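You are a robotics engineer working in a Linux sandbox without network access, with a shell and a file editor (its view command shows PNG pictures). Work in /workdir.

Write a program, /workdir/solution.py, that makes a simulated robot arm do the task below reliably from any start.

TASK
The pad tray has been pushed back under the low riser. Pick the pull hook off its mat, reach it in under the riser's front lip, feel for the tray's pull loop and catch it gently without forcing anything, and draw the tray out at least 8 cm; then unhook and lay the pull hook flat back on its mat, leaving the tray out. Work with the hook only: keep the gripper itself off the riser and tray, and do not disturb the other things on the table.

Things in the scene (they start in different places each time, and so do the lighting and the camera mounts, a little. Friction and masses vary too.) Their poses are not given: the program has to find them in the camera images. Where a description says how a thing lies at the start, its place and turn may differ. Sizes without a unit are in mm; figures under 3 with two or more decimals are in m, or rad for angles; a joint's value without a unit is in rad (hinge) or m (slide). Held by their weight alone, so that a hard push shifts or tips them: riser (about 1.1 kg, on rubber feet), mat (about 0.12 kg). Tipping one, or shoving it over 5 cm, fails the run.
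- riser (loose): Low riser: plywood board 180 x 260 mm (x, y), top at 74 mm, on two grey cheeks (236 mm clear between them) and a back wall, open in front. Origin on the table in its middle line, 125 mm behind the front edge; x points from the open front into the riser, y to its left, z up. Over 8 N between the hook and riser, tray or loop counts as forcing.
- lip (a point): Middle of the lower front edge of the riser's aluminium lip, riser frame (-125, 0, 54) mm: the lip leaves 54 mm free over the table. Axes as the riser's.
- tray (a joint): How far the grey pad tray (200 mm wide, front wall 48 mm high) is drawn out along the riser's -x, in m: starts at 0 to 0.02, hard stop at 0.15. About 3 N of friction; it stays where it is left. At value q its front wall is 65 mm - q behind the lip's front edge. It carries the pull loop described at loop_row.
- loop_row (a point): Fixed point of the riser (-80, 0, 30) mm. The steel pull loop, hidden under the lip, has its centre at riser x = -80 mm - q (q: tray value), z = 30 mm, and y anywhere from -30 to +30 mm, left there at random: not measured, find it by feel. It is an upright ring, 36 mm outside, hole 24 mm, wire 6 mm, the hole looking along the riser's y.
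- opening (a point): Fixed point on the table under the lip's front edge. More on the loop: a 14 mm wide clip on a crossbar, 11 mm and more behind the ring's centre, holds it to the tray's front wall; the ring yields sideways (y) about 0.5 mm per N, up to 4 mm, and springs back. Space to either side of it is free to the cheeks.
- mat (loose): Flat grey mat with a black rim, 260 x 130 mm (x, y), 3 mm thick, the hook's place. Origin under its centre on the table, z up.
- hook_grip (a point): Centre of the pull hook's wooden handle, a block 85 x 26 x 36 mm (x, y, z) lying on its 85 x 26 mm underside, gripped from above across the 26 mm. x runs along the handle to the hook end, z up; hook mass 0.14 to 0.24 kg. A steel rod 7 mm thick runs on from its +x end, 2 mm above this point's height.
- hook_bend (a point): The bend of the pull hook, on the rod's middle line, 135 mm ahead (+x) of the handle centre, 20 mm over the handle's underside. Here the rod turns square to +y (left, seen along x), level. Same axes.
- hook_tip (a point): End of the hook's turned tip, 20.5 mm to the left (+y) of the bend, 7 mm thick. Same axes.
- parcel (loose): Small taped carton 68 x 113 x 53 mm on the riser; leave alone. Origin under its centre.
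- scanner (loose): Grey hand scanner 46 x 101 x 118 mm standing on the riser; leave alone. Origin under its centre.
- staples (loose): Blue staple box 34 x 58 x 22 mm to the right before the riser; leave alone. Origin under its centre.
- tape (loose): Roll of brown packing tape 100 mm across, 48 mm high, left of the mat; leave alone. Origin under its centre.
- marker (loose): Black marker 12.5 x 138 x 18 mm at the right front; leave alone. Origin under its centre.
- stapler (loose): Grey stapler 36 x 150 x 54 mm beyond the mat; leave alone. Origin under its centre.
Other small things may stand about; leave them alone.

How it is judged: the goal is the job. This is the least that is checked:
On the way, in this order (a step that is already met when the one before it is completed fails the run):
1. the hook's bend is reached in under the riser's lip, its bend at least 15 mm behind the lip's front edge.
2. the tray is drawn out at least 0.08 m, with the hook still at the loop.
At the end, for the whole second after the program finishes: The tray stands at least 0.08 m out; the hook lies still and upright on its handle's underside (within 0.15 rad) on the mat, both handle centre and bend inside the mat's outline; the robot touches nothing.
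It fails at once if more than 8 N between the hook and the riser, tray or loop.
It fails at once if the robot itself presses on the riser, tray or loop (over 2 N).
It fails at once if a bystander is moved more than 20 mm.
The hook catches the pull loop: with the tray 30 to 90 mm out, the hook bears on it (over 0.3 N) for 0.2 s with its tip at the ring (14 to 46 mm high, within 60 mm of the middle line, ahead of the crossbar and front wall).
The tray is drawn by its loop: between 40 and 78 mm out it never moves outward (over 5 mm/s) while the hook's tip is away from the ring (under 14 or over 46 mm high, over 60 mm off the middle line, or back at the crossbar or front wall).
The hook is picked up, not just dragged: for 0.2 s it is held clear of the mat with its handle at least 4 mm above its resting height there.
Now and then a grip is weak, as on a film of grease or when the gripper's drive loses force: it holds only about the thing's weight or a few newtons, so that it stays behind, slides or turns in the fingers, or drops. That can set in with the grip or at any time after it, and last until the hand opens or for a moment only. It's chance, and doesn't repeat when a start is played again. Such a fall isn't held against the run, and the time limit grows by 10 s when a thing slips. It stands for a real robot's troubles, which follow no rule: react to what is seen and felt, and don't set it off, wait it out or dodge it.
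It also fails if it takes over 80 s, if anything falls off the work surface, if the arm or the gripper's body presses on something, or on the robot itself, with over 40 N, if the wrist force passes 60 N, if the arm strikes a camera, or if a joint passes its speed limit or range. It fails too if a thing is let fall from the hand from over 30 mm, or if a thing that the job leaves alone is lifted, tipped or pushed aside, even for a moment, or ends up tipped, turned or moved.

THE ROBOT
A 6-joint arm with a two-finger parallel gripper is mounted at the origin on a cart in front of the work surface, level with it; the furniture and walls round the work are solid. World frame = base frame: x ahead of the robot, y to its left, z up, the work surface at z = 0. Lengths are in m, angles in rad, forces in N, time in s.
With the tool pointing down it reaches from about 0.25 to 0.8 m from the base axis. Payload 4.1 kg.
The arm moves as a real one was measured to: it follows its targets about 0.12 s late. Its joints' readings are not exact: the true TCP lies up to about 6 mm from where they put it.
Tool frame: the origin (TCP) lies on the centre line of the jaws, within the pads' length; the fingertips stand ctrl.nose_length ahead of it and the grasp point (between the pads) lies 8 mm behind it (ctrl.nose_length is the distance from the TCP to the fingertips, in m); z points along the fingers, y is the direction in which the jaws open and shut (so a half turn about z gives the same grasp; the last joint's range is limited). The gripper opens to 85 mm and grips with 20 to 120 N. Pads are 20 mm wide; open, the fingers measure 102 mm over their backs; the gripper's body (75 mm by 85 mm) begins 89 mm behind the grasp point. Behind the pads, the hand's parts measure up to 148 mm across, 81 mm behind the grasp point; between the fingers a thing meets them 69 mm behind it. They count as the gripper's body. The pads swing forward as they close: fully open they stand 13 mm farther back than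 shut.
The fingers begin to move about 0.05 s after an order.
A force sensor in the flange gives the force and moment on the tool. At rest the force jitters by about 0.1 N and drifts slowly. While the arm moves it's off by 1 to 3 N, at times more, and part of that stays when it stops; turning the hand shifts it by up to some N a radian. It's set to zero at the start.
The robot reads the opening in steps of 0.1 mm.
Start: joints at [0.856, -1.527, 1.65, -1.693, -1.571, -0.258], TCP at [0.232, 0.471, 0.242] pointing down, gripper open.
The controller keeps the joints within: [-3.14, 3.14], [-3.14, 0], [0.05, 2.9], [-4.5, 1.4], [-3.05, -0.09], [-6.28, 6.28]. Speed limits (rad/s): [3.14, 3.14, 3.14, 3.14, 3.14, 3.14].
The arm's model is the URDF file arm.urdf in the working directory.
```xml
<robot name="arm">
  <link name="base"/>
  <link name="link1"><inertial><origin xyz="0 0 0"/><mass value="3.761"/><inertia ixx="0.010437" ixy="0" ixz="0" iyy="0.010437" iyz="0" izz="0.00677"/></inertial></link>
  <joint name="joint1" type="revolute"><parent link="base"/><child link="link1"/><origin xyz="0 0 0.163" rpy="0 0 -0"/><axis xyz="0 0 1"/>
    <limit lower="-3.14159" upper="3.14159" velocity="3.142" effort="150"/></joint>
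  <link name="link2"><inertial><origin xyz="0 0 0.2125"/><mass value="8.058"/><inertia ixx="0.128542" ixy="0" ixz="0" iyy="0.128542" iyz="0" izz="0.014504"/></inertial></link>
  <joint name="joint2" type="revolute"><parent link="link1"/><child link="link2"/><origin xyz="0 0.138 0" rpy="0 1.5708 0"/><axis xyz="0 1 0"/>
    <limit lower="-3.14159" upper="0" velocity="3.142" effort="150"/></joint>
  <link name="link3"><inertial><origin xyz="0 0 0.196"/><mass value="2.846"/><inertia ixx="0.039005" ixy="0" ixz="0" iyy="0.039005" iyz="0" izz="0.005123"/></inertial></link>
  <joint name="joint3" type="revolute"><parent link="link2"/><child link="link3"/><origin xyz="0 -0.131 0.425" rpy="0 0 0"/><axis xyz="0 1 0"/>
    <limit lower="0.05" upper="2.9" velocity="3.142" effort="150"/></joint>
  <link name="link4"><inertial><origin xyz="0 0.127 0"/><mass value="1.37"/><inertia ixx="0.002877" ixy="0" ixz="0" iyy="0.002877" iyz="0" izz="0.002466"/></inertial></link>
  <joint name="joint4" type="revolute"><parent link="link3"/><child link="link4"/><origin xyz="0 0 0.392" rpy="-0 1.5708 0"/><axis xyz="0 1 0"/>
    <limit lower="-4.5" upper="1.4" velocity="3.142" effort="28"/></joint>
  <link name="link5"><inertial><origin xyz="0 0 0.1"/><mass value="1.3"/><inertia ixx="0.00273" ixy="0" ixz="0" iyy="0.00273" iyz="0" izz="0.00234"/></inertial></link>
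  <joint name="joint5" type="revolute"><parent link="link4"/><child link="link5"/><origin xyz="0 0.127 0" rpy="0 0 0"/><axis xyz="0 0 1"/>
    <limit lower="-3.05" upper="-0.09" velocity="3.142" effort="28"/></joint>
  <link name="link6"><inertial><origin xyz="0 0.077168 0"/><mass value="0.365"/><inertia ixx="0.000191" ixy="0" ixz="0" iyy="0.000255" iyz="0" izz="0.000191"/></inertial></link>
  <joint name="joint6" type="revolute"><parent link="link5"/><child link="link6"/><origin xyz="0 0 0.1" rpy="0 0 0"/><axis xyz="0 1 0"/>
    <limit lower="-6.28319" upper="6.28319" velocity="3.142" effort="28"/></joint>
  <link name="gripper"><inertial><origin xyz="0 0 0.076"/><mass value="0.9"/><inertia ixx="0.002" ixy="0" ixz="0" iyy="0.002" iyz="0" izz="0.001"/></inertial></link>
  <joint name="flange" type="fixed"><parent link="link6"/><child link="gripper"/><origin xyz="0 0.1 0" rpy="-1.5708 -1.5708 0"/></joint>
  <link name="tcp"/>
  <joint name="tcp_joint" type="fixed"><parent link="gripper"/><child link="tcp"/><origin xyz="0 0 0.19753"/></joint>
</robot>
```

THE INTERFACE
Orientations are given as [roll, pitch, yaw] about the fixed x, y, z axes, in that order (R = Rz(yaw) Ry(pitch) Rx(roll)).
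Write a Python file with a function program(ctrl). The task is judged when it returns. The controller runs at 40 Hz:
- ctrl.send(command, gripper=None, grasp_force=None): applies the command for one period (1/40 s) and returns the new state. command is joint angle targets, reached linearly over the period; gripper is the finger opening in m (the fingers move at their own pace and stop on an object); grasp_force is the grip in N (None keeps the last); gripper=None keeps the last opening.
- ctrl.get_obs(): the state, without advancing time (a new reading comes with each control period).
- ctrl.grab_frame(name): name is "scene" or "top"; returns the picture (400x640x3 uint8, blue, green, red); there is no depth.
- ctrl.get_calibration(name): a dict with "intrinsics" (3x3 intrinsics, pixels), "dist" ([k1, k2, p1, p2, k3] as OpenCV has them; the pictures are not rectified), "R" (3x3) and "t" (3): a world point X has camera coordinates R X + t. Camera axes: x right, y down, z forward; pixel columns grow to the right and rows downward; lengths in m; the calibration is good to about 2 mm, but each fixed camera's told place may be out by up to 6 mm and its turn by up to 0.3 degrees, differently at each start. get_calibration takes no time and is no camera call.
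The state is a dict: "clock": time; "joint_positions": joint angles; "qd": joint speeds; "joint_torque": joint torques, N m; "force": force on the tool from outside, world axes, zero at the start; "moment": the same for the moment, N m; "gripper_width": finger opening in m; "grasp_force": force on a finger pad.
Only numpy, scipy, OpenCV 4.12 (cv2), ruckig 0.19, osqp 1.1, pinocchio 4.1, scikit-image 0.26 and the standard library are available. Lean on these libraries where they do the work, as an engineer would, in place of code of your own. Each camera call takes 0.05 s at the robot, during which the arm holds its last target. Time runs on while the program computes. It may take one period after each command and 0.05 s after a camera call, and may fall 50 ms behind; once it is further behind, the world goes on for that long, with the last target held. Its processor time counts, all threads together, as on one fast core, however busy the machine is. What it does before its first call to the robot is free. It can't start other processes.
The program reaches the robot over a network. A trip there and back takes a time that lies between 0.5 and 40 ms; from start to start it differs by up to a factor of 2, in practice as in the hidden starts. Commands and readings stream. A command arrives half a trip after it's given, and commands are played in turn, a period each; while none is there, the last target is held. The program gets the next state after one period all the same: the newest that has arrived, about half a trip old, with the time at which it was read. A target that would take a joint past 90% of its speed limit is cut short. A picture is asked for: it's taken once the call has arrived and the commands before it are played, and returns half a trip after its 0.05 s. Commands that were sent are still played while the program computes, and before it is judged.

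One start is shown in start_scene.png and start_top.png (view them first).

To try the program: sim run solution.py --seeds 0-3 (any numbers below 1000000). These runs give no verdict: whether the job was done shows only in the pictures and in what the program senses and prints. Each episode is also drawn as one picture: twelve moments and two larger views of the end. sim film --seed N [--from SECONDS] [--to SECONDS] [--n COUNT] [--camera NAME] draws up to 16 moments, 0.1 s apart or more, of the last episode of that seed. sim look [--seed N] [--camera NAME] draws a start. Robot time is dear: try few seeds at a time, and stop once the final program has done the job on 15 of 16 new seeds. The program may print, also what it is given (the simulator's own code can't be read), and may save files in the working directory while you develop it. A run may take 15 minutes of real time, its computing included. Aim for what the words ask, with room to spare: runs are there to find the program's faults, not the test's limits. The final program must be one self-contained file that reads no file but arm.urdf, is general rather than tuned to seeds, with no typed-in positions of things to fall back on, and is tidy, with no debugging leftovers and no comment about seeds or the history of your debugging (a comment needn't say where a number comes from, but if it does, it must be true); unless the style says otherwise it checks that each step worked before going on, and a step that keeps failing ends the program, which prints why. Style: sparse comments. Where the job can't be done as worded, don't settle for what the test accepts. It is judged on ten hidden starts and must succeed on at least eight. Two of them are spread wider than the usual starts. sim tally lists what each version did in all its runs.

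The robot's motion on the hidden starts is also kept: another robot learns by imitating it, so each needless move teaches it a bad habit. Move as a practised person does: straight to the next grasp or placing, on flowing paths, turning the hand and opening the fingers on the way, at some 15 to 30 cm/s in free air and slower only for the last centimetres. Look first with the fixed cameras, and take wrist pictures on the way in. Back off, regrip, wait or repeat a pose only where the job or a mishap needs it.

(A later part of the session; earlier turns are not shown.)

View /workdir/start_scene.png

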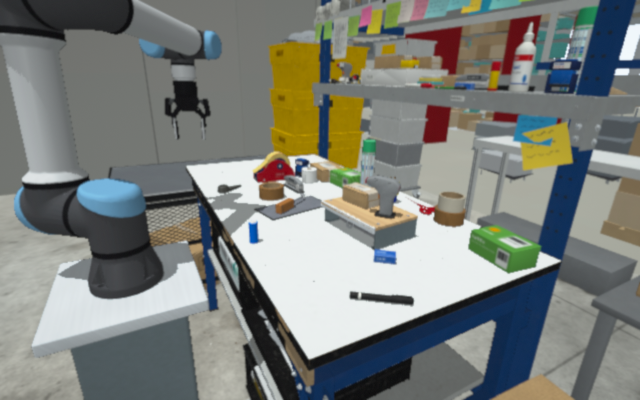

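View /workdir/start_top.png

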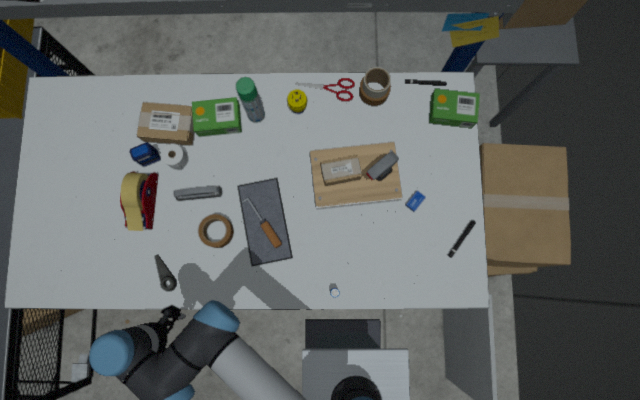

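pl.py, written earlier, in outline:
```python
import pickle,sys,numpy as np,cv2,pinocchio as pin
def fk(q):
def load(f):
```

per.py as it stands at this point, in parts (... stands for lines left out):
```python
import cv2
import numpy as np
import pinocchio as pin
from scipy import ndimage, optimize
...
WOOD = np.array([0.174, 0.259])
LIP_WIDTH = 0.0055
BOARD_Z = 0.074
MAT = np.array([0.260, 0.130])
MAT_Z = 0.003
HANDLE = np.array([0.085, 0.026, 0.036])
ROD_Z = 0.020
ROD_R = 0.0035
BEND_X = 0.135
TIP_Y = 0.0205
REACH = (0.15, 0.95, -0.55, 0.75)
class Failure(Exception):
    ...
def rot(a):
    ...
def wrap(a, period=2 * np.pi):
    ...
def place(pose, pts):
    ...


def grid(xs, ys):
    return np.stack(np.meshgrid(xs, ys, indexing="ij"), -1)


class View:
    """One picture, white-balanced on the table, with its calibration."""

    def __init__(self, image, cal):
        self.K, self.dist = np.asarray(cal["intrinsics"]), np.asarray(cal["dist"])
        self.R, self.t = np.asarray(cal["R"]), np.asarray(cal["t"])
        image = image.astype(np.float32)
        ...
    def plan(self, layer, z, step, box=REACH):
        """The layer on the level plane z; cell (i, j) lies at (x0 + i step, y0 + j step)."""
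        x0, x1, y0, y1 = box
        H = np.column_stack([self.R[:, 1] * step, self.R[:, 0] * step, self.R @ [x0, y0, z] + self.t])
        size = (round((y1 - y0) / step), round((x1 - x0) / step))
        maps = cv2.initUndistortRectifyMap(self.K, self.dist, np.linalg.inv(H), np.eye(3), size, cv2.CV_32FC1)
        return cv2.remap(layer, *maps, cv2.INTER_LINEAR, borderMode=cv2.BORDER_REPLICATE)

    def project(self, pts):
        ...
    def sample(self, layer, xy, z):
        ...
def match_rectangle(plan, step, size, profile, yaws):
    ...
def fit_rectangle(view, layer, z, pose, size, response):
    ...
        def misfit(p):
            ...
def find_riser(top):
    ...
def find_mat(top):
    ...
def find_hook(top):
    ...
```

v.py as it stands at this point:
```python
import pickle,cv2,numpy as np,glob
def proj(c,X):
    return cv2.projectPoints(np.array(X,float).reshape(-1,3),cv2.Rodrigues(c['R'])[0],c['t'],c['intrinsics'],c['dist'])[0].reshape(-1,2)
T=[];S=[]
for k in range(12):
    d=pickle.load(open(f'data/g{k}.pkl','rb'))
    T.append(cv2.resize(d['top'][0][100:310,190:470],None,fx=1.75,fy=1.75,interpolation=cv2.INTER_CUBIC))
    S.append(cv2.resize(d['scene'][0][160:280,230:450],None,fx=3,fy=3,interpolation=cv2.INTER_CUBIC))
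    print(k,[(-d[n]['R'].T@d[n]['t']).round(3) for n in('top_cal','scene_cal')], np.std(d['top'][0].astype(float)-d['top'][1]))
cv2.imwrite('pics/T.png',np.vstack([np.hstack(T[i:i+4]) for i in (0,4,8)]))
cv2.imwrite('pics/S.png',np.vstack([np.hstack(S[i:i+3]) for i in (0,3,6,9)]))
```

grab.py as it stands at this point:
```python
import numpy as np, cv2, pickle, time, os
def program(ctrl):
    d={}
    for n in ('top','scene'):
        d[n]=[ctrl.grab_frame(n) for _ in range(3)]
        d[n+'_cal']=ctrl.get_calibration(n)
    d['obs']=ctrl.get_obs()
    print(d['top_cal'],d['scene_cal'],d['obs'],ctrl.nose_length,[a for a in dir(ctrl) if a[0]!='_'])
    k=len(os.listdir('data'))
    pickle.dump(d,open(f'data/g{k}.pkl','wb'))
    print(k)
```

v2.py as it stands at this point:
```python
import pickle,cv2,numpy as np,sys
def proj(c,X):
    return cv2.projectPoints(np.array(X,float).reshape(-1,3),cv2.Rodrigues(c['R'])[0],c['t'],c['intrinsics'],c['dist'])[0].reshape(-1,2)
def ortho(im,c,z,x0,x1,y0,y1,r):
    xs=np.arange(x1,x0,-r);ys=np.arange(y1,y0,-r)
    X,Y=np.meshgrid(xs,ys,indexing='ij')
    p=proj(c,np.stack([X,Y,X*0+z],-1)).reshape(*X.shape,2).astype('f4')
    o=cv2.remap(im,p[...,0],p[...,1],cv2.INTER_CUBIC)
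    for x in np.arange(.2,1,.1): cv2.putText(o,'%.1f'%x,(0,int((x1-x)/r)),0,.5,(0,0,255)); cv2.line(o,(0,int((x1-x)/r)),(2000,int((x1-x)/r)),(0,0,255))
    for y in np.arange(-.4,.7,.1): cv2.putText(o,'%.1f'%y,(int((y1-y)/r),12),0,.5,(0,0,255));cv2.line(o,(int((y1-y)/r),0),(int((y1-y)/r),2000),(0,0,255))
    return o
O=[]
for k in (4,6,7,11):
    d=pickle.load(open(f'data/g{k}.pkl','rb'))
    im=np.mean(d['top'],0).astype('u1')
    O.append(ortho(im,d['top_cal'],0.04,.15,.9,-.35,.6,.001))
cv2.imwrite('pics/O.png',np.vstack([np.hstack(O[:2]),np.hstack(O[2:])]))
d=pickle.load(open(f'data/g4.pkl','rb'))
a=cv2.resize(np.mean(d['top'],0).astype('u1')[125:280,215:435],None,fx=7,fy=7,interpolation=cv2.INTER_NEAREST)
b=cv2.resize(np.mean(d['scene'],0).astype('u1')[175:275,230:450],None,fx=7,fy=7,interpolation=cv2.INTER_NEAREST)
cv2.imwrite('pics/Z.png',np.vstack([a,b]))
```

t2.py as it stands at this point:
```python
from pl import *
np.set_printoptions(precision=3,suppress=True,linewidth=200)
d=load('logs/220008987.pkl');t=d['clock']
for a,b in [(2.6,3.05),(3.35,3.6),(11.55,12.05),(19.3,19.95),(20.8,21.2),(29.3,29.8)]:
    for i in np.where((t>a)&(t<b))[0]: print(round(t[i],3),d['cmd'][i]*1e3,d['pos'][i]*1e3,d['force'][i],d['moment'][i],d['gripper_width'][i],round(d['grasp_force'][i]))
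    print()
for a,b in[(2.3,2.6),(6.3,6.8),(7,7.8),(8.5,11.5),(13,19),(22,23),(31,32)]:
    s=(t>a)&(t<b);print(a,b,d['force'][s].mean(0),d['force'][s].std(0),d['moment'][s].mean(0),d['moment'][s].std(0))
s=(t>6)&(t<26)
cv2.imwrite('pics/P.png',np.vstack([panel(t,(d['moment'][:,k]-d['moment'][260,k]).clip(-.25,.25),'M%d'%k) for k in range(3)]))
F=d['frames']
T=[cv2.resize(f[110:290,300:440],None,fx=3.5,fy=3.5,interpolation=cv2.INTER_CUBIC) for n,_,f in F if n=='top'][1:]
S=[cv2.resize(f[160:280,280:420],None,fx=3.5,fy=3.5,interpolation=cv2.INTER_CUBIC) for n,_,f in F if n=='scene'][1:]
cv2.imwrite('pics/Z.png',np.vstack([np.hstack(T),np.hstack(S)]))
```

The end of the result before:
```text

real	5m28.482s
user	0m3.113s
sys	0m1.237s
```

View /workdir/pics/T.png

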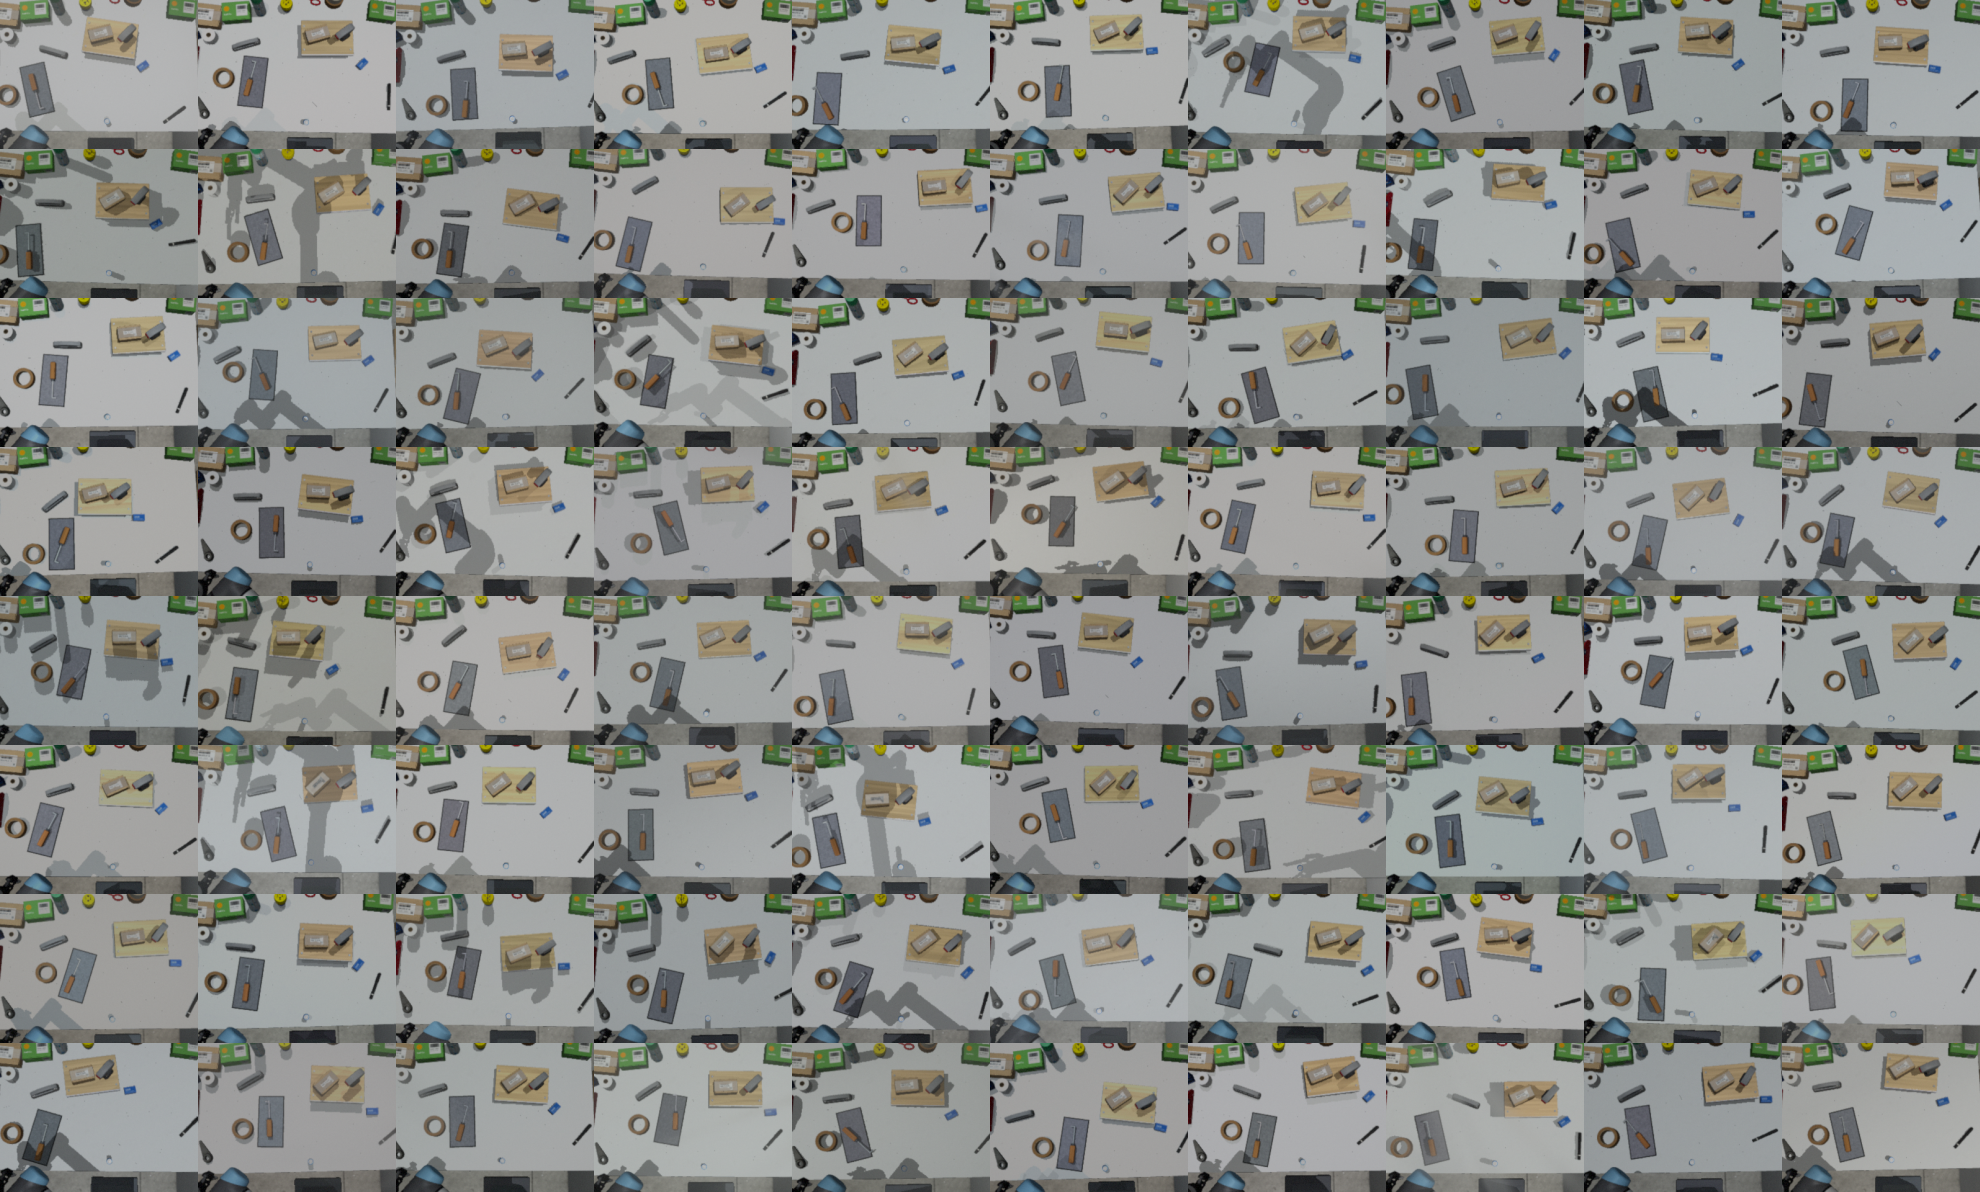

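```bash
cd /workdir; cat > solution.py <<'E'
"""Draw the pad tray out from under the riser with the pull hook, then put the hook back on its mat.

Poses are (x, y, z, heading) of the middle of the handle's underside, for the hook and for the hand that holds it.
"""
import itertools

import cv2
import numpy as np
import pinocchio as pin
from scipy import ndimage, optimize

cv2.setNumThreads(1)

DT = 0.025
AREA = (0.15, 0.95, -0.55, 0.75)

WOOD = np.array([0.174, 0.259])  # the part of the board that the lip leaves bare
LIP_WIDTH = 0.0055
BOARD_Z = 0.074
MAT = np.array([0.260, 0.130])
MAT_Z = 0.003
HANDLE = np.array([0.085, 0.026, 0.036])
ROD_Z, ROD_R, BEND_X, TIP_Y = 0.020, 0.0035, 0.135, 0.0205

# Depths behind the lip's front edge with the tray right in.
WALL_X, RING_X = 0.065, 0.045
RING_Z = 0.030
RING_PLAY = 0.0085
LANE_Y = -0.088  # way in for the bend, between the crossbar's end and the right cheek
TRAY_GOAL = 0.093

WORK_Z = RING_Z - ROD_Z
TCP_Z = 0.020
LEVER = 0.29  # from the rod up to the point the sensor gives its moment about
OPENING = 0.062
GRIP = 40.0
UP = np.array([0.0, 0.0, 1.0, 0.0])


class Failure(Exception):
    """Ends the program."""


class Mishap(Exception):
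    """Calls for laying the hook down, looking and taking it again."""


def rot(a):
    return np.array([[np.cos(a), -np.sin(a)], [np.sin(a), np.cos(a)]])


def wrap(a, period=2 * np.pi):
    return (a + period / 2) % period - period / 2


def to_world(frame, pts):
    return np.asarray(pts) @ rot(frame[-1]).T + frame[:2]


def to_frame(frame, pts):
    return (np.asarray(pts) - frame[:2]) @ rot(frame[-1])


def grid(xs, ys):
    return np.stack(np.meshgrid(xs, ys, indexing="ij"), -1)


def disc(radius):
    return cv2.getStructuringElement(cv2.MORPH_ELLIPSE, (2 * radius + 1,) * 2)


# ---------------------------------------------------------------- vision

class View:
    """One picture, white-balanced on the table, with its calibration."""

    def __init__(self, image, cal):
        self.K, self.dist = np.asarray(cal["intrinsics"]), np.asarray(cal["dist"])
        self.R, self.t = np.asarray(cal["R"]), np.asarray(cal["t"])
        self.origin = -self.R.T @ self.t
        image = image.astype(np.float32)
        table = self.plan(image, 0.0, 0.01, (0.3, 0.8, -0.3, 0.5)).reshape(-1, 3)
        table = table[table.sum(1) >= np.median(table.sum(1))]
        b, g, r = cv2.split(image / np.median(table, 0))
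        self.grey = (b + g + r) / 3
        self.warm = r - b
        self.warmth = self.warm / (self.grey + 0.05)
        self.redness = (r - g) / (self.grey + 0.05)
        self.orange = np.minimum(self.warmth / 0.5, self.redness / 0.22)

    def plan(self, layer, z, step, box=AREA):
        """The layer on the level plane z; cell (i, j) lies at (x0 + i step, y0 + j step)."""
        x0, x1, y0, y1 = box
        H = np.column_stack([self.R[:, 1] * step, self.R[:, 0] * step, self.R @ [x0, y0, z] + self.t])
        size = (round((y1 - y0) / step), round((x1 - x0) / step))
        maps = cv2.initUndistortRectifyMap(self.K, self.dist, np.linalg.inv(H), np.eye(3), size, cv2.CV_32FC1)
        return cv2.remap(layer, *maps, cv2.INTER_LINEAR, borderMode=cv2.BORDER_REPLICATE)

    def project(self, xy, z):
        pts = np.concatenate([xy, np.broadcast_to(z, xy.shape[:-1])[..., None]], -1)
        uv = cv2.projectPoints(pts.reshape(-1, 3), cv2.Rodrigues(self.R)[0], self.t, self.K, self.dist)[0]
        return uv.reshape(xy.shape)

    def sample(self, layer, xy, z):
        uv = self.project(xy, z)
        return ndimage.map_coordinates(layer, [uv[..., 1], uv[..., 0]], order=1, mode="nearest")


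def match_rectangle(plan, step, size, profile, yaws):
    """Best (x, y, yaw) of a rectangle that looks like profile(distance outside its edge)."""
    n = int((np.hypot(*size) / 2 + 0.015) / step)
    cells = grid(*[np.arange(-n, n + 1) * step] * 2)
    plan = cv2.copyMakeBorder(plan, n, n, n, n, cv2.BORDER_CONSTANT)
    found = []
    for yaw in yaws:
        template = profile((np.abs(cells @ rot(yaw)) - size / 2).max(-1)).astype(np.float32)
        _, score, _, (j, i) = cv2.minMaxLoc(cv2.matchTemplate(plan, template, cv2.TM_CCORR))
        found.append((score / template.clip(0).sum(), AREA[0] + i * step, AREA[2] + j * step, yaw))
    return np.array(max(found)[1:])


def fit_rectangle(view, layer, z, frame, size, response):
    """Refine a rectangle on the peaks of response(profiles across its edges); None if it doesn't fit."""
    normal = np.repeat([[1, 0], [-1, 0], [0, 1], [0, -1]], 24, 0)
    mid = (normal / 2 + np.tile(np.linspace(-0.44, 0.44, 24), 4)[:, None] * normal[:, ::-1]) * size

    def misfit_mm(f):
        return ((to_frame(f, edge) - mid) * normal).sum(1) * 1000

    for span in (0.020, 0.009):
        across = np.arange(-span, span + 1e-6, 0.001)
        pts = to_world(frame, mid[:, None] + across[:, None] * normal[:, None])
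        r = response(view.sample(layer, pts, z))
        near_peak = abs(across - across[r.argmax(1), None]) < 0.005
        w = (r - 0.5 * r.max(1, keepdims=True)).clip(0) * near_peak + 1e-9
        edge = (pts * w[..., None]).sum(1) / w.sum(1)[:, None]
        frame = optimize.least_squares(misfit_mm, frame, loss="cauchy", x_scale=[1e-3, 1e-3, 1e-2]).x
    return frame if np.mean(abs(misfit_mm(frame)) < 2.5) > 0.6 else None


def find_riser(top):
    """Frame at the middle of the lip's front edge, x into the riser."""
    step = 0.008
    wood = ((top.warmth > 0.2) & (top.redness < 0.6 * top.warmth)).astype(np.float32)
    frame = match_rectangle(top.plan(cv2.blur(wood, (3, 3)), BOARD_Z, step), step, WOOD,
                            lambda d: np.select([d < -0.02, d < 0, d < 0.016], [1, 3, -3]), np.arange(-0.9, 0.91, 0.1))
    frame = fit_rectangle(top, top.warm, BOARD_Z, frame, WOOD,
                          lambda p: -ndimage.gaussian_filter1d(p, 1.5, order=1, mode="nearest"))
    return None if frame is None else np.r_[to_world(frame, [-WOOD[0] / 2 - LIP_WIDTH, 0]), frame[2]]


def find_mat(top):
    step = 0.006
    rim = cv2.morphologyEx(np.log(top.grey + 0.03), cv2.MORPH_BLACKHAT, np.ones((5, 5), np.uint8)).clip(0, 0.4)
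    dark = ((top.grey < 0.85) & (abs(top.warmth) < 0.3)).astype(np.float32)
    frame = match_rectangle(top.plan(cv2.blur(dark + 6 * rim, (3, 3)), MAT_Z, step), step, MAT,
                            lambda d: np.select([d < -0.008, d < 0, d < 0.004, d < 0.016], [0.5, 4, 0, -3]),
                            np.arange(-1.55, 1.56, 0.1))
    return fit_rectangle(top, rim, MAT_Z, frame, MAT - 0.008, lambda p: ndimage.gaussian_filter1d(p, 1.0))


def find_hook(top, near):
    """(x, y, heading) and apparent width of the handle nearest to a place, or None."""
    step, z = 0.0015, MAT_Z + HANDLE[2] / 2
    count, labels, stats, _ = cv2.connectedComponentsWithStats((top.plan(top.orange, z, step) > 1).astype(np.uint8))
    shade = np.log(top.grey + 0.03)
    ridge = cv2.morphologyEx(shade, cv2.MORPH_TOPHAT, np.ones((5, 5), np.uint8))
    rod = grid(np.linspace(0.06, BEND_X - 0.005, 20), [0.0])[:, 0]
    collar = grid([HANDLE[0] / 2 + 0.004], [-0.004, 0.0, 0.004])[0]
    found = []
    for k in range(1, count):
        if not 0.0013 < stats[k, cv2.CC_STAT_AREA] * step ** 2 < 0.005:
            continue
        pts = np.argwhere(labels == k) * step + [AREA[0], AREA[2]]
        variance, axes = np.linalg.eigh(np.cov(pts.T))
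        width, length = np.sqrt(12 * variance)
        if not (0.068 < length < 0.105 and 0.016 < width < 0.05):
            continue
        centre, axis = pts.mean(0), np.arctan2(axes[1, 1], axes[0, 1])
        ends = []
        for heading in (axis, axis + np.pi):
            lines = np.array([to_world(np.r_[centre, heading + a], rod) for a in np.arange(-0.08, 0.081, 0.01)])
            shine = np.median(top.sample(ridge, lines, MAT_Z + ROD_Z), 1).max()
            dark = top.sample(shade, to_world(np.r_[centre, heading], collar), z).mean()
            ends.append((shine - 0.25 * dark, dark, heading))
        _, dark, heading = max(ends)
        if dark < np.log(0.75):
            found.append((np.r_[centre, wrap(heading)], width))
    return min(found, key=lambda f: np.linalg.norm(f[0][:2] - near), default=None)


def handle_in_hand(scene, pose):
    """How far the handle sits ahead of and above the pose and how much its nose is down, or None if unseen."""
    corners = np.array(list(itertools.product((-0.5, 0.5), repeat=3))) * HANDLE

    def outline(ahead, above, dip):
        x, z = (corners[:, [0, 2]] @ rot(dip)).T
        return scene.project(to_world(pose, np.c_[x + ahead, corners[:, 1]]), pose[2] + HANDLE[2] / 2 + z + above)

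    zoom = 4
    expected = outline(0, 0, 0)
    lo, hi = np.maximum(expected.min(0) - 12, 0).astype(int), (expected.max(0) + 12).astype(int)
    patch = scene.orange[lo[1]:hi[1], lo[0]:hi[0]]
    mask = cv2.resize(patch.clip(0, 2), None, fx=zoom, fy=zoom, interpolation=cv2.INTER_LINEAR) > 1
    _, labels, stats, _ = cv2.connectedComponentsWithStats(mask.astype(np.uint8))
    inner = np.zeros(mask.shape, np.uint8)
    cv2.fillConvexPoly(inner, cv2.convexHull(((expected - lo + 0.5) * zoom).astype(np.int32)), 1)
    parts = [k for k in np.unique(labels[inner > 0]) if k and stats[k, cv2.CC_STAT_AREA] > 12 * zoom ** 2]
    if not parts:
        return None
    seen = (np.argwhere(np.isin(labels, parts))[:, ::-1] + 0.5) / zoom - 0.5 + lo
    angles = np.linspace(0, 2 * np.pi, 48, endpoint=False)
    rays = np.array([np.cos(angles), np.sin(angles)])
    extent = (seen @ rays).max(0)
    fit = optimize.least_squares(lambda p: (outline(*p[:3]) @ rays).max(0) + p[3] - extent, np.zeros(4),
                                 x_scale=[0.003, 0.003, 0.05, 1])
    return fit.x[:3]


class Clutter:
    """Heights of what stands on the table, grown by a safety margin."""

    STEP = 0.005
    # Points on the underside of hook and hand, in the frame of a pose.
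    BODY = np.array([(x, 0, ROD_Z - ROD_R) for x in np.arange(0.055, 0.14, 0.02)] + [(BEND_X, TIP_Y, ROD_Z - ROD_R)]
                    + [(x, y, 0) for x in (-0.042, -0.02, 0.02, 0.042) for y in (-0.013, 0.013)]
                    + [(x, s * y, z) for x in (-0.012, 0.012) for s in (-1, 1)
                       for y, z in ((0.024, 0.008), (0.04, 0.05), (0.058, 0.07), (0.074, 0.1))])

    def __init__(self, top, scene, riser, mat):
        def coloured(view, level, radius):
            mask = (np.maximum(abs(cv2.blur(view.warmth, (2, 2))), abs(view.redness)) > level).astype(np.uint8)
            return cv2.dilate(cv2.morphologyEx(mask, cv2.MORPH_CLOSE, disc(5)), disc(radius))

        # A cell is filled as high up as both cameras see colour there.
        masks = ((top, coloured(top, 0.17, 0)), (scene, coloured(scene, 0.3, 4)))
        filled, self.loose = 1, 0
        for z in np.arange(0.015, 0.1, 0.01):
            for view, mask in masks:
                filled = filled * view.plan(mask, z, self.STEP)
            self.loose = np.where(filled, z + 0.005, self.loose)
        cells = grid(*[np.arange(n) * self.STEP for n in self.loose.shape]) + [AREA[0], AREA[2]]
        self.x, self.y = np.moveaxis(to_frame(riser, cells), -1, 0)
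        self.riser = (self.x > 0) & (self.x < 0.18) & (abs(self.y) < 0.13)
        self.loose[(abs(to_frame(mat, cells)) < MAT / 2 + 0.005).all(-1)] = 0
        self.loose[ndimage.binary_dilation(self.riser, iterations=3)] = 0
        self.loose_only = self.grow(self.loose)

    @staticmethod
    def grow(heights):
        return [cv2.dilate(heights, disc(r)) for r in (1, 2, 3, 4)]

    def with_riser(self, tray):
        tray_area = (self.x > WALL_X - tray) & (self.x < 0.01) & (abs(self.y) < 0.1)
        ring_area = (self.x > RING_X - 0.018 - tray) & (self.x < 0.01) & (abs(self.y) < 0.035)
        return self.grow(np.maximum.reduce([self.loose, 0.2 * self.riser, 0.048 * (tray_area | ring_area)]))

    def crowding(self, maps, poses):
        """Zero if the poses keep the margin, and growing as they come closer to things."""
        poses = np.asarray(poses)[:, None]
        c, s = np.cos(poses[..., 3]), np.sin(poses[..., 3])
        x, y, z = self.BODY.T
        i = ((poses[..., 0] + c * x - s * y - AREA[0]) / self.STEP).round().astype(int).clip(0, maps[0].shape[0] - 1)
        j = ((poses[..., 1] + s * x + c * y - AREA[2]) / self.STEP).round().astype(int).clip(0, maps[0].shape[1] - 1)
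        hits = [((m[i, j] > 0) & (m[i, j] + 0.008 > poses[..., 2] + z)).any(1).sum() for m in maps]
        return np.dot(hits, [27, 9, 3, 1])


# ---------------------------------------------------------------- motion

def path(start, legs, blend=0.6):
    """Poses, one a period, along straight (pose, speed) legs whose corners are rounded over the blend time."""
    poses, times = [start], [0.0]
    for pose, speed in legs:
        d = pose - poses[-1]
        times.append(times[-1] + max(np.linalg.norm(d[:3]) / speed, abs(d[3]) / 1.4, 1e-3))
        poses.append(pose)
    window = np.hanning(round(blend / DT) + 2)[1:-1]
    t = np.arange(1 - len(window), times[-1] / DT + len(window)) * DT + DT
    return np.column_stack([np.convolve(np.interp(t, times, c), window / window.sum(), "valid")
                            for c in np.transpose(poses)])


class Arm:
    def __init__(self, ctrl):
        self.ctrl = ctrl
        self.model = pin.buildModelFromUrdf("arm.urdf")
        self.data = self.model.createData()
        self.tcp = self.model.getFrameId("tcp")
        self.log = [ctrl.get_obs()]
        self.q = np.array(self.log[0]["joint_positions"])
        self.flip, self.pose = 0.0, np.zeros(4)
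        self.pose = self.measured()
        self.rate = np.zeros(4)
        self.opening, self.grip = None, GRIP

    def measured(self):
        pin.framesForwardKinematics(self.model, self.data, np.asarray(self.log[-1]["joint_positions"]))
        T = self.data.oMf[self.tcp]
        heading = np.arctan2(T.rotation[1, 0], T.rotation[0, 0]) - self.flip
        return np.r_[T.translation - [0, 0, TCP_Z], self.pose[3] + wrap(heading - self.pose[3])]

    def sensed(self, key, n=1):
        return np.mean([obs[key] for obs in self.log[-n:]], 0)

    def solve(self, pose, iterations=3):
        goal = pin.SE3(pin.rpy.rpyToMatrix(np.pi, 0, pose[3] + self.flip), pose[:3] + [0, 0, TCP_Z])
        q = self.q
        for _ in range(iterations):
            J = pin.computeFrameJacobian(self.model, self.data, q, self.tcp)
            pin.framesForwardKinematics(self.model, self.data, q)
            q = q + np.linalg.solve(J, pin.log6(self.data.oMf[self.tcp].actInv(goal)).vector).clip(-0.4, 0.4)
        return q

    def skeleton(self, pose):
        """Points along the links with the hand at the pose."""
        pin.framesForwardKinematics(self.model, self.data, self.solve(pose, 10))
        joints = [T.translation for T in self.data.oMi][2:] + [self.data.oMf[self.tcp].translation]
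        return np.concatenate([np.linspace(a, b, 10) for a, b in zip(joints, joints[1:])])

    def face(self, heading):
        """Take the nearer of the two hand turns that grasp a handle with this heading."""
        yaw = self.pose[3] + self.flip
        self.flip = round((yaw - heading) / np.pi) * np.pi
        self.pose = np.r_[self.pose[:3], yaw - self.flip]

    def step(self, pose):
        self.q = self.solve(pose)
        self.rate, self.pose = pose - self.pose, np.array(pose)
        self.log.append(self.ctrl.send(self.q, gripper=self.opening, grasp_force=self.grip))

    def hold(self, seconds):
        for _ in range(round(seconds / DT)):
            self.step(self.pose)

    def brake(self):
        for _ in range(8):
            self.step(self.pose + 0.6 * self.rate)

    def follow(self, poses, *checks):
        for pose in poses:
            self.step(pose)
            for check in checks:
                check()

    def move(self, legs, *checks, blend=0.6):
        self.follow(path(self.pose, legs, blend), *checks)

    def feel(self, direction, distance, speed, touched, *checks):
        """Go along the direction at speed(distance gone) until touched(); returns the pose there, or None."""
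        start, gone, v = self.pose, 0.0, max(self.rate[:3] @ direction[:3] / DT, 0.0)
        while gone < distance:
            v += np.clip(speed(gone) - v, -0.3 * DT, 0.12 * DT)
            gone += v * DT
            self.follow([start + gone * direction], *checks)
            if touched():
                # The arm trails its target: pull the target back at once to cut the overshoot.
                contact = start + direction * ((self.measured() - start) @ direction)
                self.step(contact - 0.0003 * direction)
                self.rate = np.zeros(4)
                return contact
        return None


# ---------------------------------------------------------------- the job

class Job:
    def __init__(self, ctrl):
        self.ctrl, self.arm = ctrl, Arm(ctrl)
        self.home = self.arm.pose
        self.tray = np.array([0.0, 0.02])  # bounds on how far the tray is out
        self.slack = 0.0  # bound on the error in the bend's depth
        self.hooked_y = None
        self.floor = MAT_Z
        for _ in range(3):
            top = self.view("top")
            self.riser, self.mat = find_riser(top), find_mat(top)
            hook = None if self.mat is None else find_hook(top, self.mat[:2])
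            if self.riser is not None and hook is not None:
                break
        else:
            raise Failure("the riser, the mat or the hook is not to be seen")
        self.hook = hook[0]
        self.clutter = Clutter(top, self.view("scene"), self.riser, self.mat)
        self.inward, self.left = np.c_[rot(self.riser[2]).T, np.zeros((2, 2))]

    def view(self, name):
        return View(self.ctrl.grab_frame(name), self.ctrl.get_calibration(name))

    def tray_is_out(self):
        return self.tray[0] >= 0.085

    def on_mat(self, pts, margin=0.0):
        return bool((abs(to_frame(self.mat, pts)) < MAT / 2 - margin).all())

    def at(self, x, y, swing):
        """Pose at ring height with the bend at (x, y) from the lip, swung about it from the riser's heading."""
        heading = self.arm.pose[3] + wrap(self.riser[2] + swing - self.arm.pose[3])
        return np.r_[to_world(self.riser, [x, y]) - rot(heading)[:, 0] * BEND_X, WORK_Z, heading]

    def bend(self, pose):
        """The inverse of at()."""
        return np.r_[to_frame(self.riser, to_world(pose, [BEND_X, 0])), wrap(pose[3] - self.riser[2])]

    def clear_swing(self, places, limit):
        """The least swing that keeps handle and hand off loose things with the bend at all these places."""
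        def cost(swing):
            poses = [self.at(x, y, swing) for x, y in places]
            return self.clutter.crowding(self.clutter.loose_only, poses) + abs(swing - 0.02)

        return min(np.arange(-limit, limit + 0.01, 0.05), key=cost)

    def route(self, goal, lead_out, lead_in):
        """The shortest low path to the goal that keeps clear of things."""
        start, maps = self.arm.pose, self.clutter.with_riser(self.tray[1])
        turn = wrap(goal[3] - start[3])
        turns = [t for t in (turn, turn - 2 * np.pi * np.sign(turn))
                 if abs(t) < 4.2 and abs(start[3] + t + self.arm.flip) < 5.3] or [turn]
        best = (np.inf, None)
        for t, z, (share, detour) in itertools.product(
                turns, (0.045, 0.07, 0.095, 0.12),
                [(0.5, 0), *itertools.product((0.35, 0.65), (-0.1, -0.06, -0.03, 0.03))]):
            end = np.r_[goal[:3], start[3] + t]
            a, b = np.r_[start[:2], z, start[3]], np.r_[end[:2], z, end[3]]
            via = a + share * (b - a) + detour * self.inward
            if np.hypot(*via[:2]) < 0.3:
                continue
            poses = path(start, [(start + lead_out * UP, 0.03), (a, 0.12), (via, 0.23), (b, 0.23),
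                                 (end + lead_in * UP, 0.12), (end, 0.03)])
            cost = 0.2 * self.clutter.crowding(maps, poses[::2]) + len(poses) * DT + 5 * z + abs(detour)
            if cost < best[0]:
                best = (cost, poses)
        if best[1] is None:
            raise Failure("no way to carry the hook within the arm's reach")
        return best[1]

    def check_grip(self):
        if self.arm.sensed("gripper_width") < 0.016:
            raise Mishap("the hook has left the fingers")
        if self.arm.sensed("grasp_force", 2) < 0.4 * GRIP:
            raise Mishap("the grip has gone weak")

    def check_bump(self):
        now, before = self.arm.log[-1], self.arm.log[-7:][0]
        if np.linalg.norm(now["moment"] - before["moment"]) > 0.8 or now["force"][2] - before["force"][2] > 8:
            raise Mishap("bumped into something")

    def check_seat(self):
        """Check in the scene picture that the hook sits level in the hand; returns how far ahead it sits."""
        for _ in range(2):
            seat = handle_in_hand(self.view("scene"), self.arm.measured())
            if seat is not None and (abs(seat) < [0.035, 0.018, 0.06]).all():
                return seat[0]
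        raise Mishap("the hook has shifted in the fingers")

    def push(self, zero, direction):
        """Level force on the rod along the direction, from the moment, which is far steadier than the force."""
        m = self.arm.sensed("moment") - zero
        return (m[0] * direction[1] - m[1] * direction[0]) / LEVER

    def pick(self, gently):
        arm = self.arm
        arm.face(self.hook[2])
        self.floor = MAT_Z if self.on_mat(self.hook[:2]) else 0.0
        self.slack = 0.005 + 0.018 * abs(np.sin(wrap(self.hook[2] - self.riser[2]) / 2))
        grasp = np.r_[self.hook[:2], self.floor, self.hook[2]]
        arm.opening = OPENING
        arm.move([(grasp + 0.085 * UP, 0.28), (grasp + 0.03 * UP, 0.15), (grasp, 0.07)], self.check_bump)
        arm.hold(0.15)
        self.unloaded = arm.sensed("force", 5)[2]
        if gently:
            self.centre_on_handle()
        arm.opening = 0.0
        for _ in range(40):
            arm.hold(DT)
            if arm.log[-4:][0]["grasp_force"] > 0.8 * GRIP:
                break
        if not 0.018 < arm.sensed("gripper_width") < 0.030:
            raise Mishap("the fingers did not close on the handle")
        self.check_grip()

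    def centre_on_handle(self):
        """Close slowly and shift the hand so that the fingers meet the handle without shoving it."""
        arm = self.arm
        side = np.r_[rot(arm.pose[3])[:, 1], 0, 0]
        zero = arm.sensed("moment", 5)
        while arm.opening > HANDLE[1] + 0.001:
            arm.opening -= 0.025 * DT
            arm.hold(DT)
            push = self.push(zero, side)
            if abs(push) > 0.3:
                arm.opening = arm.sensed("gripper_width")
                arm.move([(arm.pose + np.sign(push) * side * (arm.opening - HANDLE[1]) / 2, 0.04)], blend=0.3)
                arm.hold(0.1)
                break
        self.unloaded = arm.sensed("force", 3)[2]

    def carry(self, goal, lead_in):
        arm, start = self.arm, self.arm.pose
        lifting = start[2] < WORK_Z - 0.002
        weights = []

        def check_weight():
            if lifting and len(weights) < 8 and arm.measured()[2] > start[2] + 0.003:
                weights.append(self.unloaded - arm.sensed("force")[2])
                if len(weights) == 8 and np.mean(weights) < 0.5:
                    raise Mishap("the hook stayed behind")

        arm.follow(self.route(goal, 0.008 * lifting, lead_in), self.check_grip, self.check_bump, check_weight)

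    def catch_loop(self):
        """Find the tray's depth at its front wall, then sweep left until the tip is through the ring."""
        arm = self.arm
        nearest = WALL_X - ROD_R - self.tray[1] - self.slack
        deepest = WALL_X - ROD_R - self.tray[0] + self.slack
        x0 = min(-0.02 - self.slack, nearest - 0.012)
        swing = self.clear_swing([(x, LANE_Y) for x in np.linspace(x0, deepest, 4)]
                                 + [(nearest - 0.012, y) for y in np.linspace(LANE_Y, 0.03, 8)], 0.25)
        lane = LANE_Y + 0.025 * np.sin(swing)
        lead = ROD_R + TIP_Y * max(-np.sin(swing), 0)
        x, y, _ = self.bend(arm.pose)
        if x > x0 - 0.03 and abs(y) < 0.118 and abs(wrap(arm.pose[3] - self.riser[2])) < 0.6:
            arm.move([(np.r_[arm.pose[:2], WORK_Z, arm.pose[3]], 0.03), (self.at(x - 0.004, lane, swing), 0.06),
                      (self.at(x0, lane, swing), 0.08)], self.check_grip, self.check_bump, blend=0.4)
        else:
            self.carry(self.at(x0, lane, swing), 0.005)
        arm.hold(0.1)
        self.seat = self.check_seat()
        arm.hold(0.075)
        zero = arm.sensed("moment", 3)

        def speed(gone):
            x = x0 + gone + lead - ROD_R
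            # The tray gives way to a touch, except at its inner stop.
            creep = 0.010 if x < WALL_X - ROD_R - self.slack - 0.003 else 0.006
            return min(0.06, creep + 4 * max(nearest - x, 0))

        wall = arm.feel(self.inward, deepest + 0.008 - x0, speed,
                        lambda: self.push(zero, self.inward) < -0.4, self.check_grip, self.check_bump)
        if wall is None:
            raise Mishap("the tray's front wall was not felt")
        x = self.bend(wall)[0]
        if x + lead - ROD_R < nearest - 0.008:
            raise Mishap("the hook met something short of the tray")
        self.tray_seen(WALL_X - lead - x)

        x -= WALL_X - RING_X - ROD_R - 0.001 - TIP_Y / 2 * abs(np.sin(swing))
        y0 = -0.072
        arm.move([(self.at(x + 0.004, lane, swing), 0.05), (self.at(x, y0, swing), 0.05)], self.check_grip, blend=0.25)
        zero = arm.sensed("moment", 4)
        ring = arm.feel(self.left, 0.045 - y0, lambda gone: 0.02,
                        lambda: (zero - arm.sensed("moment"))[2] / BEND_X > 0.3, self.check_grip, self.check_bump)
        if ring is None:
            raise Mishap("the loop was not felt")
        self.hooked_y = self.bend(ring)[1] - 0.002
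        arm.move([(ring - 0.002 * self.left, 0.02)], self.check_grip, blend=0.15)
        return np.mean([obs["moment"] for obs in arm.log[-28:-16]], 0)

    def tray_seen(self, value):
        self.tray = np.clip([value - self.slack, value + self.slack], max(self.tray[0] - 0.003, 0), self.tray[1])

    def rise_in_loop(self):
        """Lift a hook that was dropped with its tip in the ring back to ring height."""
        self.arm.move([(np.r_[self.arm.pose[:2], WORK_Z, self.arm.pose[3]] + 0.002 * self.inward, 0.02)],
                      self.check_grip, blend=0.3)
        self.arm.hold(0.15)
        self.seat = self.check_seat()
        self.arm.hold(0.1)
        return self.arm.sensed("moment", 4)

    def draw(self, zero):
        arm = self.arm
        x0, y, swing0 = self.bend(arm.pose)
        far = RING_X - RING_PLAY - TRAY_GOAL - min(2 * self.slack, 0.02)
        swing1 = self.clear_swing([(far + dx, y + dy) for dx in (0, 0.02, 0.04) for dy in (0, -0.014, -0.028)], 0.45)
        gone, v, loaded_at, total, idle = 0.0, 0.0, None, np.inf, 0
        while gone < total:
            wanted = 0.02 if loaded_at is None else min(0.07, np.sqrt(0.3 * (total - gone)) + 0.002)
            v = min(wanted, v + 0.12 * DT)
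            gone = min(gone + v * DT, total)
            u = 0 if loaded_at is None else min((gone - turn_from) / max(0.8 * (total - turn_from), 0.05), 1)
            arm.step(self.at(x0 - gone, y, swing0 + (swing1 - swing0) * u * u * (3 - 2 * u)))
            pull, side = self.push(zero, self.inward), self.push(zero, self.left)
            x = self.bend(arm.measured())[0]
            if loaded_at is None and pull > 0.8:
                self.tray_seen(RING_X - RING_PLAY - x)
                loaded_at, turn_from, before = x, gone, self.tray.copy()
                total = max(x0 - x + TRAY_GOAL - before[0], gone + 0.004)
            if loaded_at is not None:
                self.tray[1] = before[1] + loaded_at - (x0 - gone)
                idle = idle + 1 if pull < 0.4 else 0
            elif gone > 0.026:
                raise Mishap("the tip missed the ring")
            self.check_grip()
            if idle > 12:
                raise Mishap("the hook is no longer pulling the tray")
            if np.hypot(pull, side) > 6.3:
                arm.step(arm.measured())
                raise Mishap("the tray is too hard to draw")
        arm.hold(0.1)
        slid = max(self.check_seat() - self.seat, 0)
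        self.tray[0] = before[0] + loaded_at - self.bend(arm.measured())[0] - slid
        if not self.tray_is_out():
            raise Mishap("the hook slid in the fingers")

    def unhook(self, *checks):
        x, y, swing = self.bend(self.arm.pose)
        x += 0.005 + 0.007 * np.tan(swing)
        self.arm.move([(self.at(x, y, swing), 0.04), (self.at(x, y - 0.028, swing), 0.07)], *checks, blend=0.3)
        self.hooked_y = None

    def put_back(self):
        heading = self.arm.pose[3] + wrap(self.mat[2] - self.arm.pose[3], np.pi)
        centre = self.mat[:2] - rot(heading)[:, 0] * (BEND_X - HANDLE[0] / 2) / 2
        self.carry(np.r_[centre, MAT_Z + 0.004, heading], 0.008)
        if not self.set_down(MAT_Z, 0.0):
            raise Mishap("the hook did not meet the mat")
        self.release()

    def set_down(self, floor, doubt):
        """Lower the hook until the surface bears it; it may hang lower than it should by the doubt."""
        arm = self.arm
        height, zero = arm.pose[2] - floor, arm.sensed("force", 4)[2]
        slowest = 0.008 if doubt else 0.005
        return arm.feel(-UP, height + 0.004, lambda gone: min(0.08, slowest + 3 * max(height - doubt - 0.004 - gone, 0)),
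                        lambda: arm.sensed("force")[2] - zero > 4) is not None

    def release(self):
        self.arm.opening = 0.05
        self.arm.hold(0.25)

    def abandon(self):
        """After a mishap, leave the hook lying and the hand open."""
        arm = self.arm
        arm.brake()
        if 0.016 < arm.sensed("gripper_width") < 0.04 and arm.opening == 0:
            if self.hooked_y is not None:
                self.unhook()
            arm.grip = 20.0
            arm.hold(0.15)
            self.set_down(MAT_Z * self.on_mat(arm.pose[:2]), 0.02)
            arm.grip = GRIP
        self.release()

    def look(self):
        """Withdraw the hand until the top camera sees where it has been, and find the hook there."""
        arm, start = self.arm, self.arm.pose
        camera = self.ctrl.get_calibration("top")
        eye = -np.transpose(camera["R"]) @ camera["t"]
        spots = to_world(start, grid([-0.05, 0.0, 0.05, 0.1], [-0.03, 0.03]).reshape(-1, 2))

        def hides(pose):
            links = arm.skeleton(pose)
            scale = eye[2] / (eye[2] - links[:, 2:])
            shadows = eye[:2] + (links[:, :2] - eye[:2]) * scale
            return (np.linalg.norm(shadows[:, None] - spots, axis=-1) < 0.065 * scale).any()

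        steps = [r * rot(a)[:, 0] for r in (0.1, 0.14, 0.18, 0.23, 0.3) for a in np.arange(0, 6.2, np.pi / 6)]
        stands = [np.r_[start[:2] + d, 0.14, start[3]] for d in steps]
        stands = (p for p in stands if 0.3 < np.hypot(*p[:2]) < 0.7 and p[0] < self.riser[0] - 0.08 and not hides(p))
        for stand in itertools.chain(itertools.islice(stands, 1), [np.r_[self.home[:3], start[3]]]):
            arm.move([(np.r_[arm.pose[:2], max(arm.pose[2], 0.09), start[3]], 0.18), (stand, 0.25)])
            arm.hold(0.1)
            found = find_hook(self.view("top"), start[:2])
            if found is not None and np.linalg.norm(found[0][:2] - start[:2]) < 0.35:
                self.hook, width = found
                if width > 0.034:
                    raise Failure("the hook has fallen on its side")
                return
        raise Failure("the hook is not to be seen")

    def attempt(self, first):
        self.pick(gently=not first)
        if self.hooked_y is not None and abs(self.bend(self.arm.pose)[1] - self.hooked_y) > 0.01:
            self.hooked_y = None
        if self.hooked_y is not None or not self.tray_is_out():
            self.draw(self.catch_loop() if self.hooked_y is None else self.rise_in_loop())
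            self.unhook(self.check_grip, self.check_bump)
        self.put_back()

    def run(self):
        for n in range(5):
            try:
                self.attempt(first=n == 0)
            except Mishap as mishap:
                print(f"{self.arm.sensed('clock'):.1f} s: {mishap}")
                self.abandon()
            self.look()
            if self.tray_is_out() and self.on_mat(to_world(self.hook, [[0, 0], [BEND_X, 0]]), 0.01):
                print(f"done: tray {self.tray[0] * 1000:.0f} to {self.tray[1] * 1000:.0f} mm out, hook on its mat")
                return
        raise Failure("too many mishaps")


def program(ctrl):
    try:
        Job(ctrl).run()
    except Failure as failure:
        print(f"giving up: {failure}")
E
cat > t3.py <<'E'
from solution import *
import pickle,time
np.set_printoptions(precision=3,suppress=True,linewidth=200)
cal=pickle.load(open('data/g9.pkl','rb'))['top_cal']
O=[];W=[]
for k in range(100,180):
    im=cv2.imread(f'looks/top{k}.png');v=View(im,cal)
    r=find_riser(v);m=find_mat(v);h=find_hook(v,m[:2] if m is not None else np.array([.45,.3]))
    if r is None or m is None or h is None: print(k,r,m,h);continue
    W.append(np.r_[h[1],r,m]);h=h[0]
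    def draw(p,pts,z,c):
        cv2.polylines(im,[(v.project(to_world(p,pts),z)*8).round().astype('i4')],False,c,1,cv2.LINE_AA,3)
    sq=np.array([[1,1],[1,-1],[-1,-1],[-1,1],[1,1]])/2
    draw(r,sq*[.18,.26]+[.09,0],BOARD_Z,(0,0,255));draw(m,sq*MAT,MAT_Z,(0,255,0));draw(h,[[0,0],[.05,0],[.05,.02]],.023,(255,0,0))
    O.append(im[105:305,190:440])
W=np.array(W);print(W.min(0),W.max(0),np.sort(W[:,1]))
O+=[O[0]*0]*(80-len(O))
cv2.imwrite('pics/T.png',np.vstack([np.hstack(O[i:i+8]) for i in range(0,80,8)]))
O=[]
for k in range(12):
    d=pickle.load(open(f'data/g{k}.pkl','rb'));t=time.process_time()
    v=View(d['top'][0],d['top_cal']);s=View(d['scene'][0],d['scene_cal']);r=find_riser(v);m=find_mat(v)
    c=Clutter(v,s,r,m);print(k,c.loose[28:42,115:130].max(),(c.loose[28:42,115:130]>0).sum(),time.process_time()-t)
    o=v.plan(d['top'][0],0.03,.005);o[c.loose>0]=0;o[...,2]=np.where(c.loose>0,c.loose*2500,o[...,2]);O.append(cv2.resize(o[::-1,::-1],None,fx=2,fy=2,interpolation=0))
cv2.imwrite('pics/O.png',np.vstack([np.hstack(O[i:i+3]) for i in range(0,12,3)]))
from pl import load
d=load('logs/220008987.pkl')
for n,i,f in d['frames'][3:8:2]:
    t=time.process_time();print(handle_in_hand(View(f,d['cal'][n]),np.r_[d['pos'][i-1]-[0,0,.019],-.131]),time.process_time()-t)
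E
python3 t3.py
```

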